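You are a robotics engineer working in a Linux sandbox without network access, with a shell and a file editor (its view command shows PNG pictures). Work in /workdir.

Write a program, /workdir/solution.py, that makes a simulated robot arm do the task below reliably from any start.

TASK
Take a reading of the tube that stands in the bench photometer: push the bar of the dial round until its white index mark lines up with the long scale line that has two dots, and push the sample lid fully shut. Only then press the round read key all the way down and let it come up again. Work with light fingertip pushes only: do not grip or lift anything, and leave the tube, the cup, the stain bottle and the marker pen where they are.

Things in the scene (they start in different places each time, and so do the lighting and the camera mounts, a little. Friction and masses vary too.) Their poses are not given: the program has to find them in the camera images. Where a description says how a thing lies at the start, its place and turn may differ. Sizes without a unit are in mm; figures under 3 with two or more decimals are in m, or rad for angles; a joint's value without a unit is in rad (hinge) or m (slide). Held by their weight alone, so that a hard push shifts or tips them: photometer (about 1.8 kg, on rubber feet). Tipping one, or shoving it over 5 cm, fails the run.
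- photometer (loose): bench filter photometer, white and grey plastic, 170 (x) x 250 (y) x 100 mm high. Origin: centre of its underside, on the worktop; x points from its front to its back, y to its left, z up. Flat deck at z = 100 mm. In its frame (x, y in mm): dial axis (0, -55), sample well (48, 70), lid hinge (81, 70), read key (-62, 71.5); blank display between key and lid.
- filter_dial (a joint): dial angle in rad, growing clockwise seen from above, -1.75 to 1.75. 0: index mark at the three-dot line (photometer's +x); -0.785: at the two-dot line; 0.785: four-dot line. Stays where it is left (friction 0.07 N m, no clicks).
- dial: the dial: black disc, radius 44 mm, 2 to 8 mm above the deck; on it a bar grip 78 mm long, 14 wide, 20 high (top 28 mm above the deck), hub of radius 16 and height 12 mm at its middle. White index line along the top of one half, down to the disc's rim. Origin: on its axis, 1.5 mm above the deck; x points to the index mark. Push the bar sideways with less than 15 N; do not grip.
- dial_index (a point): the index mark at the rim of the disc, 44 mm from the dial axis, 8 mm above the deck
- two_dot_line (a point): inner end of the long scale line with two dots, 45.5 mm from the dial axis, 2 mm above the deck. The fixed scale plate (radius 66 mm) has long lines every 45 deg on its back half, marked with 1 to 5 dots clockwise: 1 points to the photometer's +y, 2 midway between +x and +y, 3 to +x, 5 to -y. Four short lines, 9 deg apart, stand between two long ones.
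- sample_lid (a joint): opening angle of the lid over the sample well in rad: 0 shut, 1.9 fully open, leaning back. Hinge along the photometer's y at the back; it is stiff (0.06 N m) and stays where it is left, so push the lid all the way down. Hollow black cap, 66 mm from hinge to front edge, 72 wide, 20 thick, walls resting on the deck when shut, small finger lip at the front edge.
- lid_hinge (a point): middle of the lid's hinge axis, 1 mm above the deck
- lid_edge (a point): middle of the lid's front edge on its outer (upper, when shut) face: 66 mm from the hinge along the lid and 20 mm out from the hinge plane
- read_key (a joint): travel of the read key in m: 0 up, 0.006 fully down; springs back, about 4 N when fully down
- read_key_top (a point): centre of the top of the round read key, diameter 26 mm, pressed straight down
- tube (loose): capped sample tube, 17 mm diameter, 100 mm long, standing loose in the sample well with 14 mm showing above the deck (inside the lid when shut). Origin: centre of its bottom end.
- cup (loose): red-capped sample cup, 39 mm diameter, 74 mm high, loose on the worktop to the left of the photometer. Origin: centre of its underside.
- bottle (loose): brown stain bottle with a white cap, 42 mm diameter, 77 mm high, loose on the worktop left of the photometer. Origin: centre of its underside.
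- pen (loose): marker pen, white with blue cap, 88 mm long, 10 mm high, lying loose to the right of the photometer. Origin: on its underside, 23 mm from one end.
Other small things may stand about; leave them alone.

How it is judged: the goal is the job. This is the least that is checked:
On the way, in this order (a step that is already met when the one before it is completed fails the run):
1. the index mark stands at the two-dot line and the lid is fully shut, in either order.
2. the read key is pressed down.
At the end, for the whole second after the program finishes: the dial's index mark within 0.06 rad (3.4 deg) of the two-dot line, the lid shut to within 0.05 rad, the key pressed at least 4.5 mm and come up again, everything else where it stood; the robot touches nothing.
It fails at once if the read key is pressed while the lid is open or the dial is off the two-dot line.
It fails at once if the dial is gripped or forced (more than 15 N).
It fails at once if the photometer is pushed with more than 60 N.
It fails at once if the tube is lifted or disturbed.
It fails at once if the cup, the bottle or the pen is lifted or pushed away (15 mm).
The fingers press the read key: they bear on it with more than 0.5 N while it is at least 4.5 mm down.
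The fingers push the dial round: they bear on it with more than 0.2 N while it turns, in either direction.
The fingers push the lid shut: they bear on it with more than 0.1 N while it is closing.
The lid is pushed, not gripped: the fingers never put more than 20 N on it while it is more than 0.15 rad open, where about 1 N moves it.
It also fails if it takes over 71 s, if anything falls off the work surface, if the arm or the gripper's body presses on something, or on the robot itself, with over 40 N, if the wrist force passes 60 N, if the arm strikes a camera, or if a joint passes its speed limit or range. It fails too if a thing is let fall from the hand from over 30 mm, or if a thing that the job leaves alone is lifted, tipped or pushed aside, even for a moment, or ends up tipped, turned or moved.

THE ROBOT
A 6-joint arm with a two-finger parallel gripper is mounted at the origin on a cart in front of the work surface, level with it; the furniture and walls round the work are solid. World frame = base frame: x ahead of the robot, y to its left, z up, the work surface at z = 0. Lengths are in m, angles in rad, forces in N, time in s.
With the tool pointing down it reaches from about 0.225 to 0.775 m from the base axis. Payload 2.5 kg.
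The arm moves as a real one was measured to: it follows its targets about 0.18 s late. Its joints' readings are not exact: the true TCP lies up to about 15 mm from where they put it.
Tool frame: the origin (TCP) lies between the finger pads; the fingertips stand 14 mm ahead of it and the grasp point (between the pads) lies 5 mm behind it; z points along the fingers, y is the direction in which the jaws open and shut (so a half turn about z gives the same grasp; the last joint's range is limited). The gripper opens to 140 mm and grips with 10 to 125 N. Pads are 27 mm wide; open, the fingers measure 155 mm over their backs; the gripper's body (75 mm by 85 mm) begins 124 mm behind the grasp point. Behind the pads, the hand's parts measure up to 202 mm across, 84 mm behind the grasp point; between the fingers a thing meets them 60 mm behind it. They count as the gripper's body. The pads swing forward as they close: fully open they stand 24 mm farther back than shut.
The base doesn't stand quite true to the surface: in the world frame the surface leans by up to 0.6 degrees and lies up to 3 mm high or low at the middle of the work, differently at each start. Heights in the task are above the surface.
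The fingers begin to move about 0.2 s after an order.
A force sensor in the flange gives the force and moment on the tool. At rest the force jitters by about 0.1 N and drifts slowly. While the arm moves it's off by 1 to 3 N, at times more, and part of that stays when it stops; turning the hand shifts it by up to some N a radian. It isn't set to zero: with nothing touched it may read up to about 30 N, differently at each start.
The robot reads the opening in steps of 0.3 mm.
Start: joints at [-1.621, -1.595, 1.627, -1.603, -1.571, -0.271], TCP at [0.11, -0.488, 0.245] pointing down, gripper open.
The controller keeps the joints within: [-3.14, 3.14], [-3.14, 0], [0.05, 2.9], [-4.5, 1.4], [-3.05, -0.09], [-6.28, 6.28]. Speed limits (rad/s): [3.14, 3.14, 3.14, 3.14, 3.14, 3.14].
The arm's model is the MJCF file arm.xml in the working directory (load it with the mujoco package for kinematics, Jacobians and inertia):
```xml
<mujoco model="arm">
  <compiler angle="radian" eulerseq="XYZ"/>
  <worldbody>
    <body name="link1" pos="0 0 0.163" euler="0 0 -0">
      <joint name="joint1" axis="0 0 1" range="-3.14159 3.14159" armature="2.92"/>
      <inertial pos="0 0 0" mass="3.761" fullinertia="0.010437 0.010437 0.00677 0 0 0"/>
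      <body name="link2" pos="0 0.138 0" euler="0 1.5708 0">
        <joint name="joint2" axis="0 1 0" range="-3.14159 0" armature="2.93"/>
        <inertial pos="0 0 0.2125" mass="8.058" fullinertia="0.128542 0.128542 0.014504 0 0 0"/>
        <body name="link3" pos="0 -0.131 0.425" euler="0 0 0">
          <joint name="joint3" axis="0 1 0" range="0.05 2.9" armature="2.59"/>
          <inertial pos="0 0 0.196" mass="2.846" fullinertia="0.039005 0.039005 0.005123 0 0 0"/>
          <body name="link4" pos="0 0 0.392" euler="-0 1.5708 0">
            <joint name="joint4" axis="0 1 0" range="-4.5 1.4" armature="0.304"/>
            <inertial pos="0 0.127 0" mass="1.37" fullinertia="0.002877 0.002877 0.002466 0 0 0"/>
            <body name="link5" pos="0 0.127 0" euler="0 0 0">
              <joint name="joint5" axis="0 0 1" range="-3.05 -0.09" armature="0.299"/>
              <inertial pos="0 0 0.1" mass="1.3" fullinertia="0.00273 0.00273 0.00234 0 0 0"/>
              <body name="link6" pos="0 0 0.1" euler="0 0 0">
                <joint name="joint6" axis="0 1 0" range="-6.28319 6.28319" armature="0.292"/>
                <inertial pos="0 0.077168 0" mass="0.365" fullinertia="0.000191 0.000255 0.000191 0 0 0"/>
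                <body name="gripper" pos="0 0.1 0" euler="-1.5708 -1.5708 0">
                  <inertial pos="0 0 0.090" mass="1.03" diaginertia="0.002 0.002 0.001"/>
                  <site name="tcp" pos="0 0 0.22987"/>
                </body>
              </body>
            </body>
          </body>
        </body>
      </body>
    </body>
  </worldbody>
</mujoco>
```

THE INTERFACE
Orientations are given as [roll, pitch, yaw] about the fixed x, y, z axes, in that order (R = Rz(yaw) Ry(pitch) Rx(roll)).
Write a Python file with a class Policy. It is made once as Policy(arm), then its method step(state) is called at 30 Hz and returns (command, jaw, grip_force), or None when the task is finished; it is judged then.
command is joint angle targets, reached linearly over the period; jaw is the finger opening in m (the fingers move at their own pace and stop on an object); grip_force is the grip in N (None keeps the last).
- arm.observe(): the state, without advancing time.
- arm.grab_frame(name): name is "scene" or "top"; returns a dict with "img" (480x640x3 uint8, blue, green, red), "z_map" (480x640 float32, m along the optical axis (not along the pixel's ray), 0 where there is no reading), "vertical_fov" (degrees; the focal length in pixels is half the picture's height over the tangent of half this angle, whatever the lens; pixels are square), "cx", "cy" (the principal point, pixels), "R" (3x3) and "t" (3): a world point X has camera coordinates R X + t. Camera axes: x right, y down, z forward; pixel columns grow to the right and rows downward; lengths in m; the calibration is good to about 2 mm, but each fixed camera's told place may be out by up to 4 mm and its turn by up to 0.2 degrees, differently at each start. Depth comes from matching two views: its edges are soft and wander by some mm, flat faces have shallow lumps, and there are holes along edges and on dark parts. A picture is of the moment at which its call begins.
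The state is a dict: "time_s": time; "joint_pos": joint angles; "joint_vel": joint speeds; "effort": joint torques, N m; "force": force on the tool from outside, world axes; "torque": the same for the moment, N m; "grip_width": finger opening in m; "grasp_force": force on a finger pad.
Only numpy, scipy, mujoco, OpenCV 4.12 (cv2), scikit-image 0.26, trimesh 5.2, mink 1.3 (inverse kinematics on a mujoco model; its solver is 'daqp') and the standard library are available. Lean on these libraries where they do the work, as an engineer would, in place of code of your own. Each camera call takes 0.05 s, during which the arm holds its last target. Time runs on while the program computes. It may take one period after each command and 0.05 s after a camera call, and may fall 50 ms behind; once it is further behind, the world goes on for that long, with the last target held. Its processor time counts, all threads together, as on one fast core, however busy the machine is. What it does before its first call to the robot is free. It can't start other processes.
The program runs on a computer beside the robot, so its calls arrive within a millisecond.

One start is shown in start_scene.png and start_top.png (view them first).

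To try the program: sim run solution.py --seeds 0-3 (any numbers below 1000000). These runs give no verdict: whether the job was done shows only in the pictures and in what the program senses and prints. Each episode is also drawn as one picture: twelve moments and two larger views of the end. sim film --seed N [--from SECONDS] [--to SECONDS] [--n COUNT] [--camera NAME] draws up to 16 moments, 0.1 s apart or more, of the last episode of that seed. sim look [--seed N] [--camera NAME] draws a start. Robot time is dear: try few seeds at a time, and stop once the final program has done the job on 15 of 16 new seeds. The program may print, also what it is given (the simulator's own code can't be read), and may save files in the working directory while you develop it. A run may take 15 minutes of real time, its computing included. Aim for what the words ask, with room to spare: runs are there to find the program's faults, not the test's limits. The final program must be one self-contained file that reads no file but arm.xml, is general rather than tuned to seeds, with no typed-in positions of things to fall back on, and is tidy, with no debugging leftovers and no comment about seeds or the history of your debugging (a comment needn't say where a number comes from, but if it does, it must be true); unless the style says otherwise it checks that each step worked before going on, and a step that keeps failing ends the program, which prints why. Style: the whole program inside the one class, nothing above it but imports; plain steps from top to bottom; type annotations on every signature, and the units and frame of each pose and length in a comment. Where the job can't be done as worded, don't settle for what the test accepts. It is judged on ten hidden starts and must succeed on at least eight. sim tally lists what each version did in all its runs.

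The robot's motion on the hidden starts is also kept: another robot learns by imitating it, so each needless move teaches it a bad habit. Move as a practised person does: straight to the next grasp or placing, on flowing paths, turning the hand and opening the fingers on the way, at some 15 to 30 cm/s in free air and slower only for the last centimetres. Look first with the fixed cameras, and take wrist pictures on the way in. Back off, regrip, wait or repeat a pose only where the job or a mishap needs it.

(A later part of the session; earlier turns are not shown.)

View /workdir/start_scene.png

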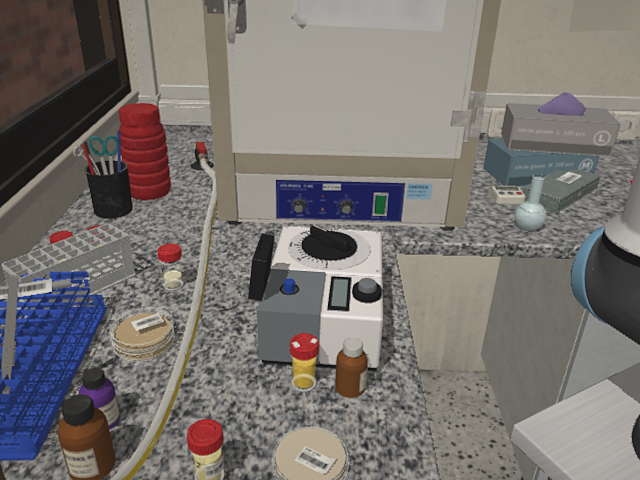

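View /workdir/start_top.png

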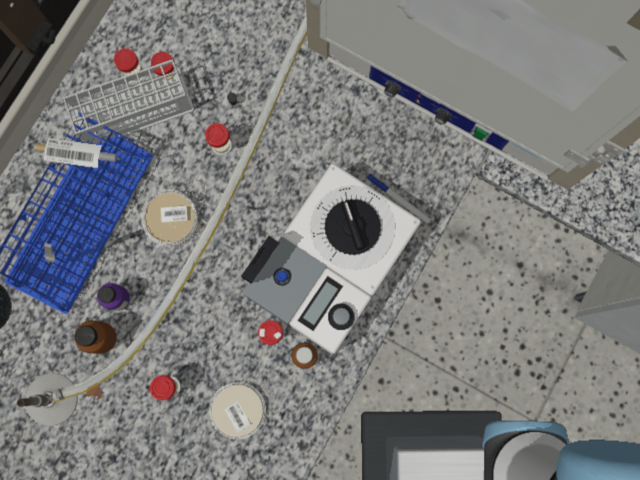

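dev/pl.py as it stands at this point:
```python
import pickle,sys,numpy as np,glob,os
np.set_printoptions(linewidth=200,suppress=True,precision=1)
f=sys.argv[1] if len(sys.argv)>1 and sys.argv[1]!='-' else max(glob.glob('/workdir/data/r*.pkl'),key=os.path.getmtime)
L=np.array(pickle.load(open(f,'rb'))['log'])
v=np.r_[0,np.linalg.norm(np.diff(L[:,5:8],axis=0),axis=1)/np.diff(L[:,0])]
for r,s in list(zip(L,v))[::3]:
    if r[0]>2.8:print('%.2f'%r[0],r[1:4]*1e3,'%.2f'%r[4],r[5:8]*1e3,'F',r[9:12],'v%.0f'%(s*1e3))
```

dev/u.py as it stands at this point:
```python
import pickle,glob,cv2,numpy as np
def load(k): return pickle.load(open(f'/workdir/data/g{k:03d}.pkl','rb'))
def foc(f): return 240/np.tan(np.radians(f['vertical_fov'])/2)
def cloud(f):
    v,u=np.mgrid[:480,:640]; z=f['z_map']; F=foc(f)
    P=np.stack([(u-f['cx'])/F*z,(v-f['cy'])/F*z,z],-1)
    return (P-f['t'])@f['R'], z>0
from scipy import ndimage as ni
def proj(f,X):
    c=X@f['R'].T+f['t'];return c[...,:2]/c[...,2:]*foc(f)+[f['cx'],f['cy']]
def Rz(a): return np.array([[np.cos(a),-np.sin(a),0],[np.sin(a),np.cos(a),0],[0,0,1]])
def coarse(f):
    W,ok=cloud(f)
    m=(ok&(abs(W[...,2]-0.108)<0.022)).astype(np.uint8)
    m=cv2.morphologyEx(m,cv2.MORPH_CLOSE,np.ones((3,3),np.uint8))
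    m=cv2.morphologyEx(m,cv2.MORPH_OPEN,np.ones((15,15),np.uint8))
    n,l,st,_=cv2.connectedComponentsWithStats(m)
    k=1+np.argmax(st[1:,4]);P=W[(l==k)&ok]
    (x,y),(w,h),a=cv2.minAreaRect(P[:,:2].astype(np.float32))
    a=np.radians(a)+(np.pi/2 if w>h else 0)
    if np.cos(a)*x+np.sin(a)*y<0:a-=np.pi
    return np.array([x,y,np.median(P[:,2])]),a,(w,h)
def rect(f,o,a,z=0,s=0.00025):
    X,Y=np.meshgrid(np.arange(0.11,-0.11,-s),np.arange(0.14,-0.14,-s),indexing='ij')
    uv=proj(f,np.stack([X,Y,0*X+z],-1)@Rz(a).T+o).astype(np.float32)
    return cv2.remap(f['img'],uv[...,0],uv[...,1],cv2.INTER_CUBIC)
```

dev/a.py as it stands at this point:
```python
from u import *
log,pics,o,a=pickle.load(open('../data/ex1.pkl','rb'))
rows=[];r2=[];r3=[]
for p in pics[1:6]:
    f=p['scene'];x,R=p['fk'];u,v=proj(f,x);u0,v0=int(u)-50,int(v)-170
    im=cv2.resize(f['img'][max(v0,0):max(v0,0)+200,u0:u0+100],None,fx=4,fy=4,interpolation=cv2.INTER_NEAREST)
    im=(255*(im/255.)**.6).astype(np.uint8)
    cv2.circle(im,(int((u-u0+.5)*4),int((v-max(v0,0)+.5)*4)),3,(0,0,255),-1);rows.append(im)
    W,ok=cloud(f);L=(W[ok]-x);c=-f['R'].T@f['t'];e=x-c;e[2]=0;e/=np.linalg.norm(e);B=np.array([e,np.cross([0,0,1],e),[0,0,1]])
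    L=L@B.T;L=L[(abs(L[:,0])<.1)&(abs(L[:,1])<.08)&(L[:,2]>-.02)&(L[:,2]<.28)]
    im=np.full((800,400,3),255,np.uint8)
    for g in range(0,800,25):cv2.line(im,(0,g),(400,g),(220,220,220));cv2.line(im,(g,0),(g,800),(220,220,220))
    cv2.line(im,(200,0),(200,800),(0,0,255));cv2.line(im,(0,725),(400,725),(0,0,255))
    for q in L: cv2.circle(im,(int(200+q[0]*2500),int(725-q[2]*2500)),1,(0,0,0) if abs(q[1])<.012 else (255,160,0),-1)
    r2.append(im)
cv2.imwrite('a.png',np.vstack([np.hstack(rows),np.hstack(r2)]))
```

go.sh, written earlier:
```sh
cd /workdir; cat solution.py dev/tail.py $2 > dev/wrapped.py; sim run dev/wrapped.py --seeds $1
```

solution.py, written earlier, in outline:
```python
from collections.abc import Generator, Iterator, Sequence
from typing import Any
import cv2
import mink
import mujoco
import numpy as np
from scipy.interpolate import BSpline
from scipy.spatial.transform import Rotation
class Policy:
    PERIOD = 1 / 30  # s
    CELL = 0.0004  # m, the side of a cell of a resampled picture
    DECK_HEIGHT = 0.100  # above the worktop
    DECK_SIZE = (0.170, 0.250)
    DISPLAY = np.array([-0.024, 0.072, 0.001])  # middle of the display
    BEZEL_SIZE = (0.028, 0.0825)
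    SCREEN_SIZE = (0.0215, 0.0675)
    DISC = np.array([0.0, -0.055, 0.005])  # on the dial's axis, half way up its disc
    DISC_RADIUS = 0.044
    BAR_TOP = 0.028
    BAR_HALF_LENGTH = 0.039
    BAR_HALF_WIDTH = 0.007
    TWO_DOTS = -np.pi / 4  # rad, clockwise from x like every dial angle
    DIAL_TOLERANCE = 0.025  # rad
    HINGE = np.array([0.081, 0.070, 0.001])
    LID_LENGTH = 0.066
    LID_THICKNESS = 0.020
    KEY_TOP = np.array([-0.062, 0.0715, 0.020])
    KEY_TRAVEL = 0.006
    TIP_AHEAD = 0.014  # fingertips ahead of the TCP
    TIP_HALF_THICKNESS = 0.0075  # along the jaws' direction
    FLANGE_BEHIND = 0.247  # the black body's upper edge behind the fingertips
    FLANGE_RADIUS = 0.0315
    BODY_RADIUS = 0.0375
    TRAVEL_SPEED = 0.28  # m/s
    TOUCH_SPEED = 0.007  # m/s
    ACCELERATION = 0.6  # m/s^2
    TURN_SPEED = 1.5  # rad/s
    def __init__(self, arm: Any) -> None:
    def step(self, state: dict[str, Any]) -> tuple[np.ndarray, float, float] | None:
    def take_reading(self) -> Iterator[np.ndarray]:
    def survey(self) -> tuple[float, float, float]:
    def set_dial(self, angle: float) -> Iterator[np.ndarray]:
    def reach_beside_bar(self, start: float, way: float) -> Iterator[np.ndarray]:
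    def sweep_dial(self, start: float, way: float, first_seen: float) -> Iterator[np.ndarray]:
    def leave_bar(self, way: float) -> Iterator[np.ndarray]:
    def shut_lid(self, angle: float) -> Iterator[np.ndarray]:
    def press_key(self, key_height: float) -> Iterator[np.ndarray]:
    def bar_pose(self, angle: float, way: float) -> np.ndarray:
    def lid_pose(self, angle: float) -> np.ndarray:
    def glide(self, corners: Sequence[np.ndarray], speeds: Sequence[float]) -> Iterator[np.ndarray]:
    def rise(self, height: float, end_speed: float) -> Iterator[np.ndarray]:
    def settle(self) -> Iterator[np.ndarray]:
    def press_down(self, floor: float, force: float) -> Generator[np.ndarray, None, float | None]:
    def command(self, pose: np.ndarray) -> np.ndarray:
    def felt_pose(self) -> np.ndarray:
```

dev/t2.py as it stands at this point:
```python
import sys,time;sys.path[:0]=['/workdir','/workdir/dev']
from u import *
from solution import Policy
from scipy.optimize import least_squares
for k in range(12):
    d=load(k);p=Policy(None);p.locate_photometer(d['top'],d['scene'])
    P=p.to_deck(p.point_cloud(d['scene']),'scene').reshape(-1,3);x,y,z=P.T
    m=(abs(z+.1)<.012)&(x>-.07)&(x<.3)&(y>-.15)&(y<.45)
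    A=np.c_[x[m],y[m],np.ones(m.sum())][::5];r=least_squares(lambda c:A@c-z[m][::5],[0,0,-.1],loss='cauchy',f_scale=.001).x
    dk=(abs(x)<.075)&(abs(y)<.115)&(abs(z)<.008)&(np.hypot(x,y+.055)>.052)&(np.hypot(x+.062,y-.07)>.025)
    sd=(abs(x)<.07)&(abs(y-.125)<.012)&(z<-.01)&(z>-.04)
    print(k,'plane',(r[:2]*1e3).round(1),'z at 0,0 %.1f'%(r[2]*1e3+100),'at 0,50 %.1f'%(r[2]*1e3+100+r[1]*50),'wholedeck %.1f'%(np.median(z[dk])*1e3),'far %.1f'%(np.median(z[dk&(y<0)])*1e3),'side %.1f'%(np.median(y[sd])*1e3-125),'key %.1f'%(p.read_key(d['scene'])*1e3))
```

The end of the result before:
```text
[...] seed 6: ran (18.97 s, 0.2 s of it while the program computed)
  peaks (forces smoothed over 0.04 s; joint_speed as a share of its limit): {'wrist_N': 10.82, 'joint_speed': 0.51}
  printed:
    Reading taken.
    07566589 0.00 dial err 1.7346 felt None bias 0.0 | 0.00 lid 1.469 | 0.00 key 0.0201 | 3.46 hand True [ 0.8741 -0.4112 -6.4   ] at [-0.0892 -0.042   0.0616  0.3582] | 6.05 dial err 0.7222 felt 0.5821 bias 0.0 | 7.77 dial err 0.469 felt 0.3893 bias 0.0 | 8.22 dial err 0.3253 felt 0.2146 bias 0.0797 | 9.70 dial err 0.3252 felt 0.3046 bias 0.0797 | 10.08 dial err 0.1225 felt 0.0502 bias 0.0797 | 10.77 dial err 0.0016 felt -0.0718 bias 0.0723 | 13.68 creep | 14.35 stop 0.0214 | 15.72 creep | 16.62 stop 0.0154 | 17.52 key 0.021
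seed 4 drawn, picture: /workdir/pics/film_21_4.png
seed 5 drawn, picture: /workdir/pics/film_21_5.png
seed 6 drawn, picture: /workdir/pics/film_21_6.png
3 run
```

```bash
cd /workdir; python dev/pl.py data/r07533688.pkl | head -12; echo; python dev/pl.py data/r16967640.pkl | head -62; echo; python dev/pl.py data/r00923495.pkl | sed -n 10,55p
cat > dev/a.py <<'E'
import sys;sys.path[:0]=['/workdir','/workdir/dev']
from u import *
d=pickle.load(open('data/r16967640.pkl','rb'))
fr=[f for n,s,f in d['fr'] if n=='top'][:8]
yaw=np.arctan2(d['axes'][1,0],d['axes'][0,0])
ims=[(255*(rect(f,d['origin']['top'],yaw,.02,.0003)[120:600,400:900]/255)**.6).astype(np.uint8) for f in fr]
cv2.imwrite('dev/a.png',np.vstack([np.hstack(ims[:4]),np.hstack(ims[4:])]))
E
python dev/a.py; sim film --seed 4 --from 4.5 --to 9.4 --n 12 --camera scene
```

View /workdir/dev/a.png

```text
2.86 [-228.8  -24.6   71. ] 0.82 [-282.3  -24.1   76.2] F [-8.   4.2  0.3] v260
2.96 [-203.8  -25.4   68.7] 0.89 [-256.6  -24.9   73.8] F [-7.8  4.8  0.6] v257
3.06 [-179.3  -26.2   66.4] 0.97 [-231.3  -25.6   71.5] F [-8.   3.8  1.2] v254
3.16 [-155.2  -27.    64.2] 1.03 [-206.3  -26.4   69.2] F [-9.   4.6 -1.2] v250
3.26 [-131.7  -27.7   62.1] 1.10 [-181.8  -27.1   67. ] F [-8.2  3.1  0.2] v245
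3.36 [-116.4  -28.    60.9] 1.15 [-157.7  -27.8   64.8] F [-10.6   3.1  -0.8] v240
3.46 [-115.   -24.9   58.5] 1.15 [-135.6  -28.3   62.8] F [-7.6  3.2  0.1] v199
3.56 [-114.5  -23.8   48.5] 1.15 [-123.   -27.2   61.1] F [-9.6  2.2 -0.1] v99
3.66 [-110.4  -24.    43.7] 1.16 [-117.5  -25.5   56.3] F [-9.8  3.3 -0.1] v77
3.81 [-100.5  -24.6   47.9] 1.19 [-114.3  -24.    46.4] F [-10.8   3.   -1.5] v50
3.91 [-99.  -20.9  47.3] 1.19 [-108.1  -24.3   46.3] F [-8.9  2.4 -0.9] v72
4.01 [-95.1 -20.8  43.9] 1.20 [-102.8  -23.5   47.4] F [-8.9  3.1  0.4] v46

2.87 [-151.6  -56.7   67.1] 0.16 [-202.   -71.1   72. ] F [-0.2 -2.4 -0.9] v254
2.97 [-128.1  -50.5   65. ] 0.19 [-177.7  -64.6   69.8] F [2.4 0.  0.4] v250
3.07 [-105.1  -44.4   63. ] 0.22 [-153.8  -58.3   67.7] F [ 0.  -2.9 -1.2] v246
3.17 [-82.8 -38.5  61. ] 0.25 [-130.3  -52.    65.6] F [ 0.4 -3.9  1.6] v242
3.27 [-61.2 -32.8  59.2] 0.28 [-107.3  -45.9   63.6] F [ 1.2 -3.7  0. ] v236
3.37 [-40.7 -27.4  57.6] 0.30 [-85.3 -40.3  59.7] F [ 2.2 -3.2  1.1] v229
3.65 [-22.8 -22.7  56. ] 0.33 [-49.8 -30.6  53. ] F [-0.4 -2.5 -1.7] v67
3.75 [ -8.3 -18.9  53.1] 0.34 [-38.6 -27.7  53.1] F [ 0.2 -3.2  0.9] v136
3.85 [  2.1 -16.1  47.8] 0.36 [-24.1 -23.8  53.2] F [ 0.3 -2.6  1.1] v152
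3.95 [  4.5 -15.5  39.1] 0.36 [-10.7 -20.1  51.2] F [ 0.3 -2.2  0.2] v133
4.05 [  4.5 -15.5  31.9] 0.36 [ -1.6 -17.5  46.1] F [ 1.1 -2.7 -0.5] v96
4.15 [  4.5 -15.5  26.2] 0.36 [  2.3 -16.2  39.2] F [-0.  -3.   0.2] v77
4.25 [  4.5 -15.5  21.9] 0.36 [  3.7 -15.7  32.7] F [ 0.8 -3.2 -0.4] v64
4.35 [  4.5 -15.5  18.5] 0.36 [  4.2 -15.6  27.1] F [ 0.6 -2.9 -0.2] v52
4.45 [  4.5 -15.5  15.9] 0.36 [  4.4 -15.5  22.7] F [ 0.6 -3.   0.3] v41
4.55 [  3.8 -15.4  15. ] 0.38 [  4.5 -15.5  19.2] F [ 1.4 -2.7 -0.2] v32
4.65 [  0.6 -15.3  15. ] 0.46 [  4.3 -15.5  16.7] F [ 1.5 -3.3  0.2] v21
4.75 [ -4.2 -15.5  15. ] 0.58 [  3.  -15.4  15.6] F [ 1.5 -3.9  0.9] v20
4.85 [-10.  -16.5  15. ] 0.73 [ -0.  -15.4  15.2] F [ 2.5 -3.4  1.6] v35
4.95 [-15.6 -18.5  15. ] 0.88 [ -4.5 -15.8  15.1] F [ 1.7 -2.2  0.1] v49
5.05 [-20.9 -21.2  15. ] 1.03 [ -9.6 -16.8  15.1] F [ 5.5 -2.  -1.5] v51
5.15 [-25.7 -24.7  15. ] 1.18 [-14.9 -18.5  15.1] F [ 5.6 -0.3 -0.2] v58
5.25 [-30.  -28.9  15. ] 1.33 [-20.2 -21.1  15. ] F [ 4.2 -1.5 -0.3] v59
5.35 [-33.5 -33.6  15. ] 1.48 [-25.1 -24.3  14.9] F [1.1 1.5 1. ] v59
5.45 [-36.3 -38.9  15. ] 1.63 [-29.5 -28.3  14.9] F [-0.   2.4  1.5] v59
5.55 [-38.3 -44.5  15. ] 1.78 [-33.3 -32.9  14.8] F [-0.4  2.5  2.2] v60
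5.65 [-39.4 -49.9  15. ] 1.92 [-36.3 -38.   14.7] F [-1.2  2.2  2.6] v60
5.75 [-39.7 -54.6  15. ] 2.03 [-38.5 -43.5  14.6] F [-2.6  0.9  3. ] v58
5.85 [-39.6 -58.5  15. ] 2.13 [-39.8 -48.8  14.6] F [-5.   1.3  1.4] v53
5.95 [-39.2 -61.5  15. ] 2.21 [-40.3 -53.5  14.6] F [-3.1 -0.3  0.2] v45
6.10 [-38.6 -64.4  15. ] 2.28 [-40.2 -59.1  14.6] F [-2.  -0.7  0.6] v34
6.20 [-37.4 -68.5  15. ] 2.39 [-40.  -61.6  14.6] F [-1.5 -0.9  0.9] v25
6.30 [-36.  -71.9  15. ] 2.48 [-39.3 -64.7  14.6] F [-2.8 -1.1  0.4] v34
6.40 [-34.7 -74.4  15. ] 2.56 [-38.2 -68.2  14.6] F [-1.9 -2.7  0.4] v37
6.50 [-33.6 -76.2  15. ] 2.61 [-37.  -71.4  14.6] F [-1.3 -1.6 -0.6] v33
6.60 [-33.  -77.1  15. ] 2.63 [-35.8 -74.   14.7] F [-1.3 -2.4 -0.1] v26
6.75 [-31.9 -78.6  15. ] 2.68 [-34.5 -76.4  14.7] F [-1.5 -2.8 -0.4] v13
6.85 [-30.2 -80.8  15. ] 2.75 [-33.8 -77.5  14.7] F [-1.2 -2.6 -0.7] v14
6.95 [-28.9 -82.3  15. ] 2.80 [-32.6 -79.1  14.7] F [-0.3 -3.1  0.2] v22
7.05 [-28.1 -83.1  15. ] 2.83 [-31.2 -80.9  14.7] F [-0.9 -3.1 -0.2] v22
7.15 [-28.  -83.2  15. ] 2.83 [-30.1 -82.3  14.7] F [-1.3 -4.1 -0.7] v16
7.25 [-28.  -83.2  15. ] 2.83 [-29.3 -83.1  14.7] F [-0.8 -3.6 -0.8] v8
7.35 [-28.  -83.2  15. ] 2.83 [-29.1 -83.4  14.7] F [-0.7 -3.9 -0.7] v3
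7.50 [-27.3 -83.9  15. ] 2.86 [-28.9 -83.6  14.7] F [-0.7 -3.5 -0.9] v1
7.60 [-25.7 -85.3  15. ] 2.91 [-28.7 -83.8  14.7] F [-0.5 -3.5 -0.7] v6
7.70 [-24.6 -86.2  15. ] 2.95 [-27.8 -84.6  14.7] F [-0.3 -3.9 -0.9] v14
7.80 [-24.3 -86.4  15. ] 2.96 [-26.7 -85.6  14.7] F [-0.1 -4.3 -1.3] v15
7.90 [-24.3 -86.4  15. ] 2.96 [-25.8 -86.4  14.7] F [ 0.5 -4.  -1.1] v9
8.00 [-24.3 -86.4  15. ] 2.96 [-25.4 -86.7  14.7] F [-0.2 -3.4 -1. ] v4
8.15 [-23.5 -87.1  15. ] 2.98 [-25.2 -86.9  14.7] F [-0.6 -3.7 -1.1] v1
8.25 [-22.3 -87.9  15. ] 3.02 [-24.9 -87.1  14.7] F [-0.1 -3.9 -0.8] v6
8.35 [-22.  -88.1  15. ] 3.03 [-24.2 -87.7  14.8] F [-0.3 -3.3 -1.3] v11
8.45 [-22.  -88.1  15. ] 3.03 [-23.4 -88.2  14.8] F [-0.5 -3.5 -1.2] v8
8.55 [-22.  -88.1  15. ] 3.03 [-23.1 -88.5  14.8] F [-0.5 -3.9 -1.4] v3
8.70 [-21.3 -88.6  15. ] 3.05 [-22.9 -88.6  14.8] F [-0.3 -4.2 -1.6] v1
8.80 [-20.9 -88.8  15. ] 3.06 [-22.6 -88.8  14.8] F [-0.1 -4.3 -1.2] v5
8.90 [-20.9 -88.8  15. ] 3.06 [-22.1 -89.1  14.8] F [-0.  -4.1 -1.1] v5
9.00 [-21.2 -88.8  15.2] 3.06 [-21.9 -89.3  14.8] F [-0.5 -4.5 -1.4] v2
9.15 [-23.6 -88.6  19.5] 3.06 [-21.8 -89.4  14.8] F [ 0.3 -4.1 -1.6] v2
9.25 [-25.4 -88.4  29.4] 3.06 [-22.4 -88.8  16.1] F [ 4.6 -0.7 -1.7] v25
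9.35 [-25.9 -88.4  40.4] 3.06 [-23.7 -88.5  21.3] F [5.6 0.1 0.3] v68
9.50 [-27.4 -85.2  45.9] 2.96 [-25.2 -88.6  34.1] F [ 5.5 -0.5  0.4] v88

3.83 [-17.5 -19.3  43.3] 0.93 [-39.8 -17.8  51.9] F [1.5 1.4 0.7] v150
3.92 [-17.4 -19.3  35.1] 0.93 [-27.5 -18.7  48.6] F [2.6 1.3 1.2] v114
4.03 [-17.4 -19.3  28.8] 0.93 [-21.1 -19.   42.4] F [ 1.5  0.5 -0.6] v82
4.12 [-17.4 -19.3  23.8] 0.93 [-18.7 -19.1  35.6] F [0.6 1.5 0.3] v70
4.22 [-17.4 -19.3  20. ] 0.93 [-17.9 -19.2  29.6] F [1.6 1.4 0. ] v57
4.33 [-17.4 -19.3  17.1] 0.93 [-17.6 -19.2  24.7] F [ 1.4  0.5 -0.3] v46
4.42 [-17.4 -19.3  15. ] 0.93 [-17.5 -19.3  20.8] F [1.  1.6 0.3] v35
4.53 [-19.8 -20.5  15. ] 0.99 [-17.5 -19.3  17.7] F [1.4 1.7 0.3] v28
4.62 [-23.3 -22.8  15. ] 1.10 [-18.2 -19.6  16. ] F [1.1 1.2 0.3] v18
4.72 [-27.7 -26.5  15. ] 1.24 [-20.3 -20.9  15.3] F [1.8 0.9 0.4] v30
4.83 [-31.6 -30.9  15. ] 1.39 [-23.6 -23.3  15.1] F [ 2.6  2.1 -0.7] v45
4.92 [-34.9 -35.9  15. ] 1.54 [-27.4 -26.7  15. ] F [ 0.2  2.6 -0.8] v54
5.03 [-37.3 -41.4  15. ] 1.69 [-31.  -30.8  15. ] F [ 0.9  5.  -0.6] v51
5.12 [-38.9 -47.   15. ] 1.84 [-34.5 -35.3  14.9] F [-4.1  6.7  1.8] v59
5.22 [-39.6 -50.2  15.2] 1.93 [-37.5 -40.5  14.8] F [-7.8  8.5  2.4] v60
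5.33 [-40.4 -48.   19.5] 1.93 [-39.4 -45.6  14.7] F [-8.2  6.4  1.9] v48
5.42 [-41.1 -46.3  29.4] 1.93 [-40.2 -47.5  15.8] F [-0.9  5.3 -3.6] v20
5.53 [-41.2 -45.8  40.4] 1.93 [-40.5 -47.2  21.1] F [-0.5  3.7 -1.2] v69
5.67 [-39.4 -43.   48.2] 1.83 [-40.9 -46.4  34.1] F [ 0.2  1.8 -0.2] v89
5.78 [-36.7 -38.8  55.3] 1.68 [-40.7 -45.3  40.7] F [-0.4  1.4  0.1] v68
5.88 [-34.  -34.7  57.6] 1.53 [-39.  -42.6  47.8] F [-0.7  0.7 -0. ] v80
5.97 [-31.8 -31.3  50.8] 1.41 [-36.6 -39.   53.5] F [ 0.8  2.7 -0.2] v65
6.08 [-31.4 -30.7  40.9] 1.39 [-34.1 -35.3  54.3] F [0.1 2.8 2. ] v46
6.17 [-31.4 -30.7  33.3] 1.39 [-32.4 -32.6  49. ] F [1.5 2.2 0.9] v71
6.28 [-31.4 -30.7  27.3] 1.39 [-31.8 -31.4  41.4] F [-0.2  1.2 -0.2] v77
6.38 [-31.4 -30.7  22.7] 1.39 [-31.5 -30.9  34.3] F [ 1.4  2.3 -0.4] v68
6.47 [-31.4 -30.7  19.2] 1.39 [-31.5 -30.7  28.3] F [1.4 2.  0.3] v56
6.58 [-31.4 -30.7  16.4] 1.39 [-31.4 -30.7  23.6] F [ 0.8  1.3 -0.9] v44
6.67 [-31.9 -31.2  15. ] 1.40 [-31.4 -30.7  19.9] F [ 0.8  2.  -0.5] v33
6.78 [-33.7 -33.9  15. ] 1.48 [-31.6 -30.8  17.1] F [ 1.6  1.9 -0.5] v24
6.88 [-35.9 -38.   15. ] 1.60 [-32.3 -31.8  15.7] F [1.  1.7 1.3] v21
6.97 [-38.1 -43.6  15. ] 1.75 [-33.9 -34.4  15.3] F [ 0.1  2.5 -0.4] v35
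7.08 [-39.3 -49.1  15. ] 1.89 [-35.8 -38.4  15.1] F [ 1.3  2.2 -0.6] v49
7.17 [-39.7 -53.9  15. ] 2.02 [-37.6 -43.4  15. ] F [ 1.2  1.9 -0.3] v54
7.28 [-39.6 -57.9  15. ] 2.12 [-38.9 -48.3  15. ] F [-2.3  4.3  2.6] v45
7.38 [-39.3 -61.   15. ] 2.20 [-39.8 -53.   14.9] F [-5.3  5.9  2.9] v46
7.53 [-38.7 -64.1  15. ] 2.28 [-40.3 -58.8  14.9] F [-7.6  3.2  3.4] v36
7.62 [-37.4 -68.3  15. ] 2.39 [-40.2 -61.4  14.9] F [-9.2  3.3  2.2] v26
7.72 [-36.  -71.7  15. ] 2.48 [-39.7 -64.7  14.9] F [-10.4   2.8   0.3] v36
7.83 [-37.5 -70.6  17.4] 2.48 [-38.6 -68.3  14.9] F [-10.4   2.2   1.8] v37
7.92 [-39.3 -69.2  25.9] 2.48 [-38.1 -70.2  15.3] F [-6.7  2.1 -2.9] v12
8.03 [-39.9 -68.7  36.6] 2.48 [-38.3 -69.7  18.8] F [-1.   2.7 -1.2] v53
8.12 [-39.9 -67.   45.2] 2.43 [-39.  -69.3  26.7] F [0.1 2.1 0.3] v88
8.28 [-39.8 -62.   53.4] 2.28 [-39.6 -68.6  38.5] F [-1.   2.2 -0.8] v64
8.38 [-39.7 -57.1  57.7] 2.13 [-39.8 -66.   45.4] F [-0.5  2.6 -1. ] v79
8.47 [-39.6 -52.4  53.8] 1.99 [-39.7 -62.   52. ] F [-0.6  0.   0.7] v73
picture: /workdir/pics/part_0_4.png
Exception ignored on flushing sys.stdout:
BrokenPipeError: [Errno 32] Broken pipe
```

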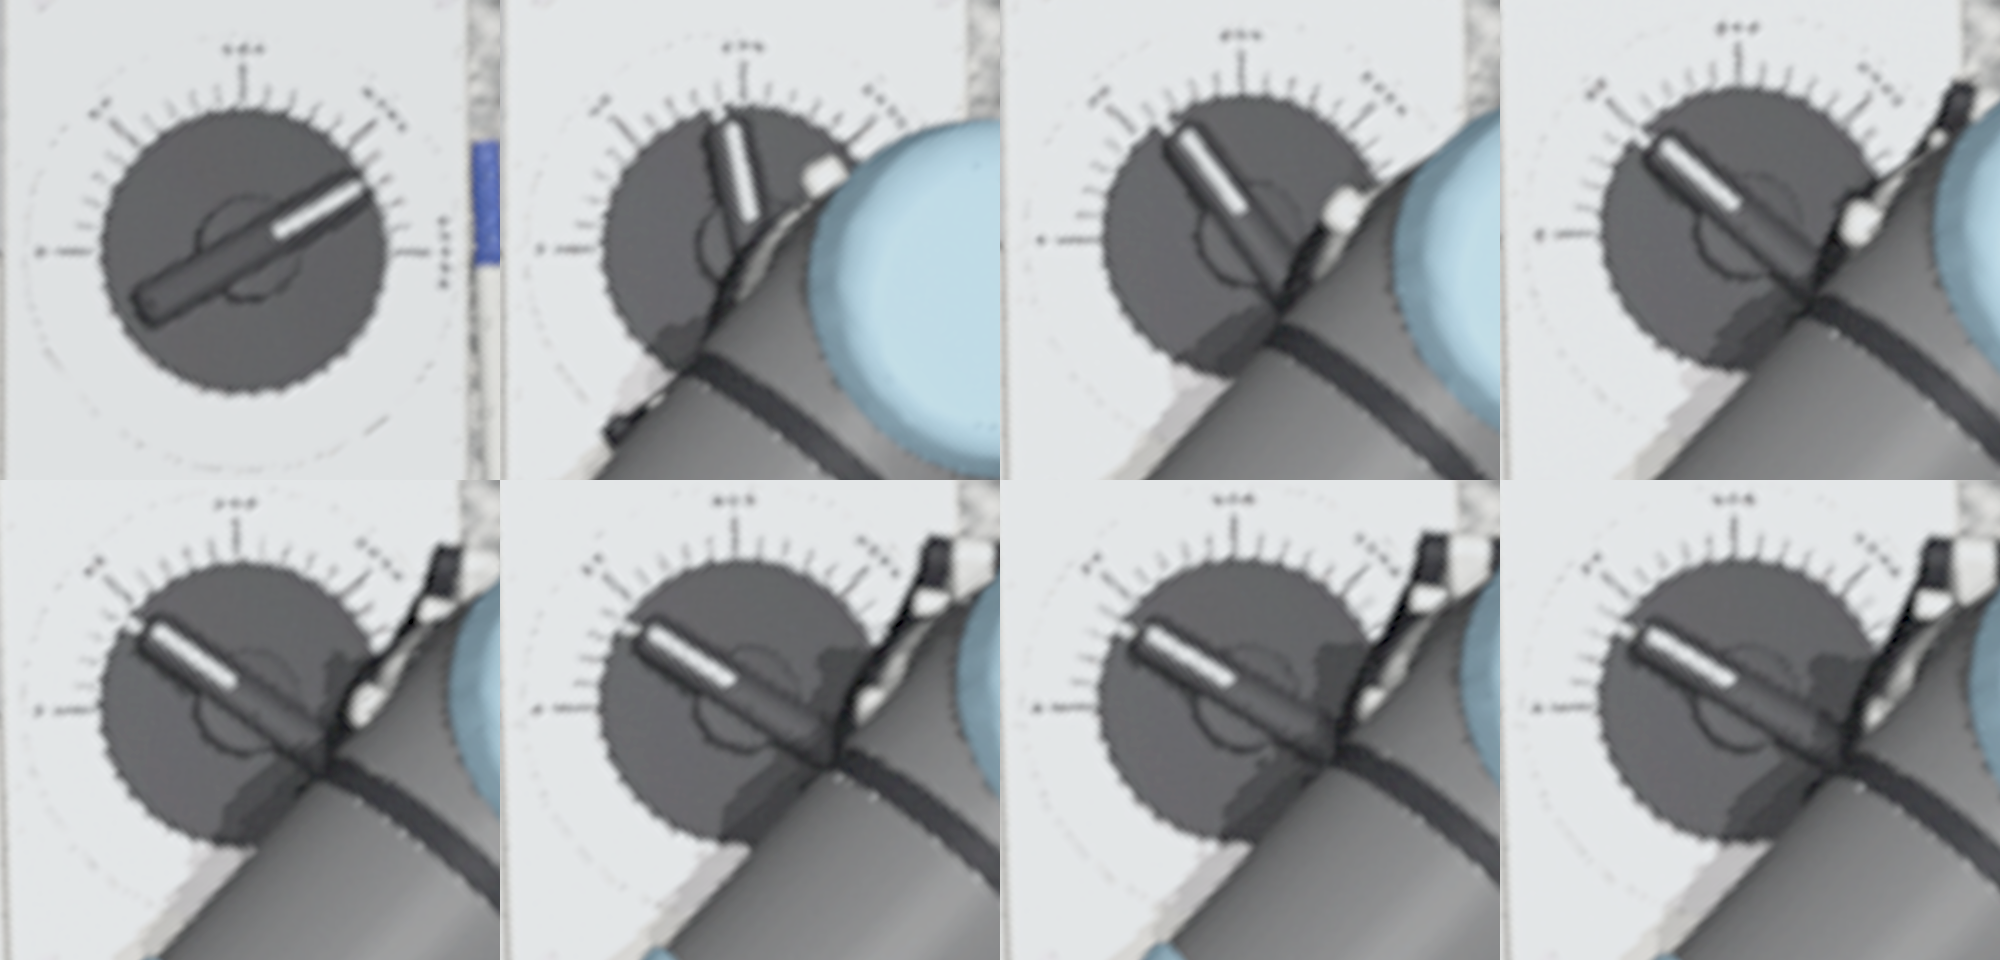

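```bash
cd /workdir; cat > dev/ex2.py <<'E'

P2=Policy
class Policy(P2):
    r=0.033
    def overloaded(s): return False
    def bar_pose(s,angle,way):
        p=super().bar_pose(angle,way);p[:2]+=(s.r-0.037)*np.array([-np.cos(angle),np.sin(angle)]);return p
    def take_reading(s):
        a,_,_=s.survey();st=a+.25
        yield from s.reach_beside_bar(st,-1.)
        yield from s.settle()
        us=np.arange(st,-.785,-.5/30);path=[]
        for i,u in enumerate(us):
            s.r=np.interp(u,[-.785,-.2,.3,st],[.043,.038,.042,.033]);path.append(s.bar_pose(u,-1.))
            yield s.command(path[-1])
            if i%24==23:
                s.read_dial(s.arm.grab_frame('top'));s.arm.grab_frame('scene')
        yield from s.settle()
        s.say('back',len(s.log))
        for p in path[::-2]: yield s.command(p)
        yield from s.rise(.06,0.)
E
bash dev/go.sh 1 dev/ex2.py; cat > dev/a.py <<'E'
import sys,os;sys.path[:0]=['/workdir','/workdir/dev']
from u import *
from solution import Policy
np.set_printoptions(linewidth=200,suppress=True,precision=1)
d=pickle.load(open(max(glob.glob('/workdir/data/r*.pkl'),key=os.path.getmtime),'rb'))
L=np.array(d['log']);nb=int([e for e in d['ev'] if 'back' in e][0].split()[-1])
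B=L[nb+12:];B=B[B[:,7]<.017];o=np.argsort(B[:,8]);c=[np.polyfit(B[:,8],B[:,9+i],2) for i in range(3)]
i0=np.argmax(L[:,7]<.016)
for r in L[i0:nb:4]:
    F=r[9:12]-[np.polyval(k,r[8]) for k in c];ps=r[8]-.1+np.pi/2;e=np.array([np.cos(ps),np.sin(ps)]);t=np.array([e[1],-e[0]])
    print('%.2f u=%.2f r=%.1f rad %.1f tan %.1f z %.1f'%(r[0],np.pi-ps,(r[5:7]-[0,-.055])@e*1e3,F[:2]@e,F[:2]@t,F[2]))
p=Policy(None);p.axes=d['axes'];p.origin=d['origin'];ims=[]
for n,s,f in d['fr'][3:]:
    if n=='scene':
        u,v=proj(f,p.to_world(p.DISC,'scene')).astype(int);ims.append(cv2.resize((255*(f['img'][v-60:v+30,u-50:u+50]/255)**.5).astype(np.uint8),None,fx=6,fy=6,interpolation=cv2.INTER_CUBIC))
    else: print(p.to_deck(p.find_disc(f)[0],'top')*1e3,p.to_deck(p.find_display(f,'top')[0],'top')*1e3)
cv2.imwrite('dev/a.png',np.vstack([np.hstack(ims[:3]),np.hstack(ims[3:6])]))
E
python dev/a.py
```

View /workdir/dev/a.png

```text
seed 1: ran (14.92 s, 0.57 s of it while the program computed)
  peaks (forces smoothed over 0.04 s; joint_speed as a share of its limit): {'wrist_N': 5.94, 'joint_speed': 0.34}
  printed:
    01842837 0.00 dial err 1.9393 felt None bias 0.0 | 0.00 lid 1.5641 | 0.00 key 0.0216 | 3.94 hand True [  0.1706   1.7257 -12.    ] at [-0.088  -0.0044  0.0622  0.1278] | 6.16 dial err None felt 1.8928 bias 0.0 | 7.06 dial err None felt 1.4927 bias 0.0 | 7.96 dial err 1.2347 felt 1.0927 bias 0.0 | 8.86 dial err 0.8316 felt 0.6931 bias 0.0 | 9.76 dial err 0.3913 felt 0.2929 bias 0.0 | 10.59 back 281
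seed 1 drawn, picture: /workdir/pics/film_22_1.png
1 run
5.19 u=1.40 r=33.0 rad 0.1 tan 0.4 z 0.4
5.33 u=1.40 r=33.0 rad 0.2 tan 0.4 z 0.3
5.46 u=1.40 r=33.0 rad -0.1 tan 0.7 z -0.2
5.59 u=1.38 r=33.2 rad -0.2 tan 1.1 z -0.5
5.72 u=1.32 r=33.6 rad 0.1 tan 0.7 z -0.7
5.86 u=1.26 r=34.2 rad -0.4 tan 0.3 z -0.5
5.99 u=1.19 r=34.7 rad 1.1 tan -0.0 z -0.5
6.12 u=1.12 r=35.2 rad -0.5 tan 1.1 z -0.7
6.36 u=1.03 r=35.9 rad -1.6 tan 2.7 z -1.2
6.49 u=0.98 r=36.2 rad -1.9 tan 1.8 z -1.2
6.62 u=0.92 r=36.7 rad -2.3 tan 2.5 z -0.5
6.76 u=0.86 r=37.2 rad -1.8 tan 2.2 z 0.1
6.89 u=0.79 r=37.8 rad -1.6 tan 1.8 z -0.6
7.03 u=0.72 r=38.3 rad -1.4 tan 2.4 z -0.1
7.26 u=0.63 r=39.1 rad -1.3 tan 2.2 z -0.5
7.39 u=0.58 r=39.5 rad -0.9 tan 2.0 z -0.3
7.53 u=0.52 r=39.9 rad -1.0 tan 2.7 z -0.6
7.66 u=0.46 r=40.5 rad -0.5 tan 2.4 z 0.4
7.79 u=0.39 r=41.0 rad -0.7 tan 2.4 z 0.7
7.92 u=0.32 r=41.4 rad -0.9 tan 2.4 z 0.4
8.16 u=0.23 r=41.4 rad 0.1 tan 2.8 z 0.7
8.29 u=0.18 r=41.3 rad 3.4 tan 4.9 z 2.6
8.43 u=0.12 r=41.0 rad 4.0 tan 4.3 z 1.3
8.56 u=0.06 r=40.5 rad 4.6 tan 4.7 z 0.6
8.69 u=-0.01 r=40.0 rad 4.9 tan 4.5 z -0.1
8.82 u=-0.08 r=39.5 rad 5.2 tan 4.0 z 0.4
9.06 u=-0.17 r=38.8 rad 4.3 tan 3.6 z -0.3
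9.19 u=-0.22 r=38.9 rad 4.2 tan 3.8 z 0.8
9.32 u=-0.28 r=39.2 rad 3.3 tan 4.3 z 0.1
9.46 u=-0.34 r=39.6 rad 1.9 tan 3.5 z -1.4
9.59 u=-0.41 r=40.0 rad 0.6 tan 3.1 z -0.3
9.72 u=-0.48 r=40.4 rad 0.5 tan 2.1 z -1.2
9.96 u=-0.57 r=40.9 rad -1.4 tan 2.3 z -1.0
10.09 u=-0.62 r=41.3 rad -1.6 tan 1.0 z -0.6
10.22 u=-0.68 r=41.8 rad -1.4 tan 1.4 z 0.0
10.36 u=-0.74 r=42.3 rad -1.2 tan 0.9 z 0.3
10.49 u=-0.77 r=42.6 rad -1.4 tan 0.9 z -0.1
[ 20.  -45.8   5. ] [-23.2  70.8   1. ]
[  4.4 -44.2   5. ] [-23.2  70.8   1. ]
[ -1.2 -55.8   5. ] [-23.6  70.8   1. ]
[ -1.6 -55.    5. ] [-23.6  70.4   1. ]
[ -1.6 -55.4   5. ] [-23.6  70.4   1. ]
[ 20. -59.   5.] [-23.6  70.4   1. ]
```

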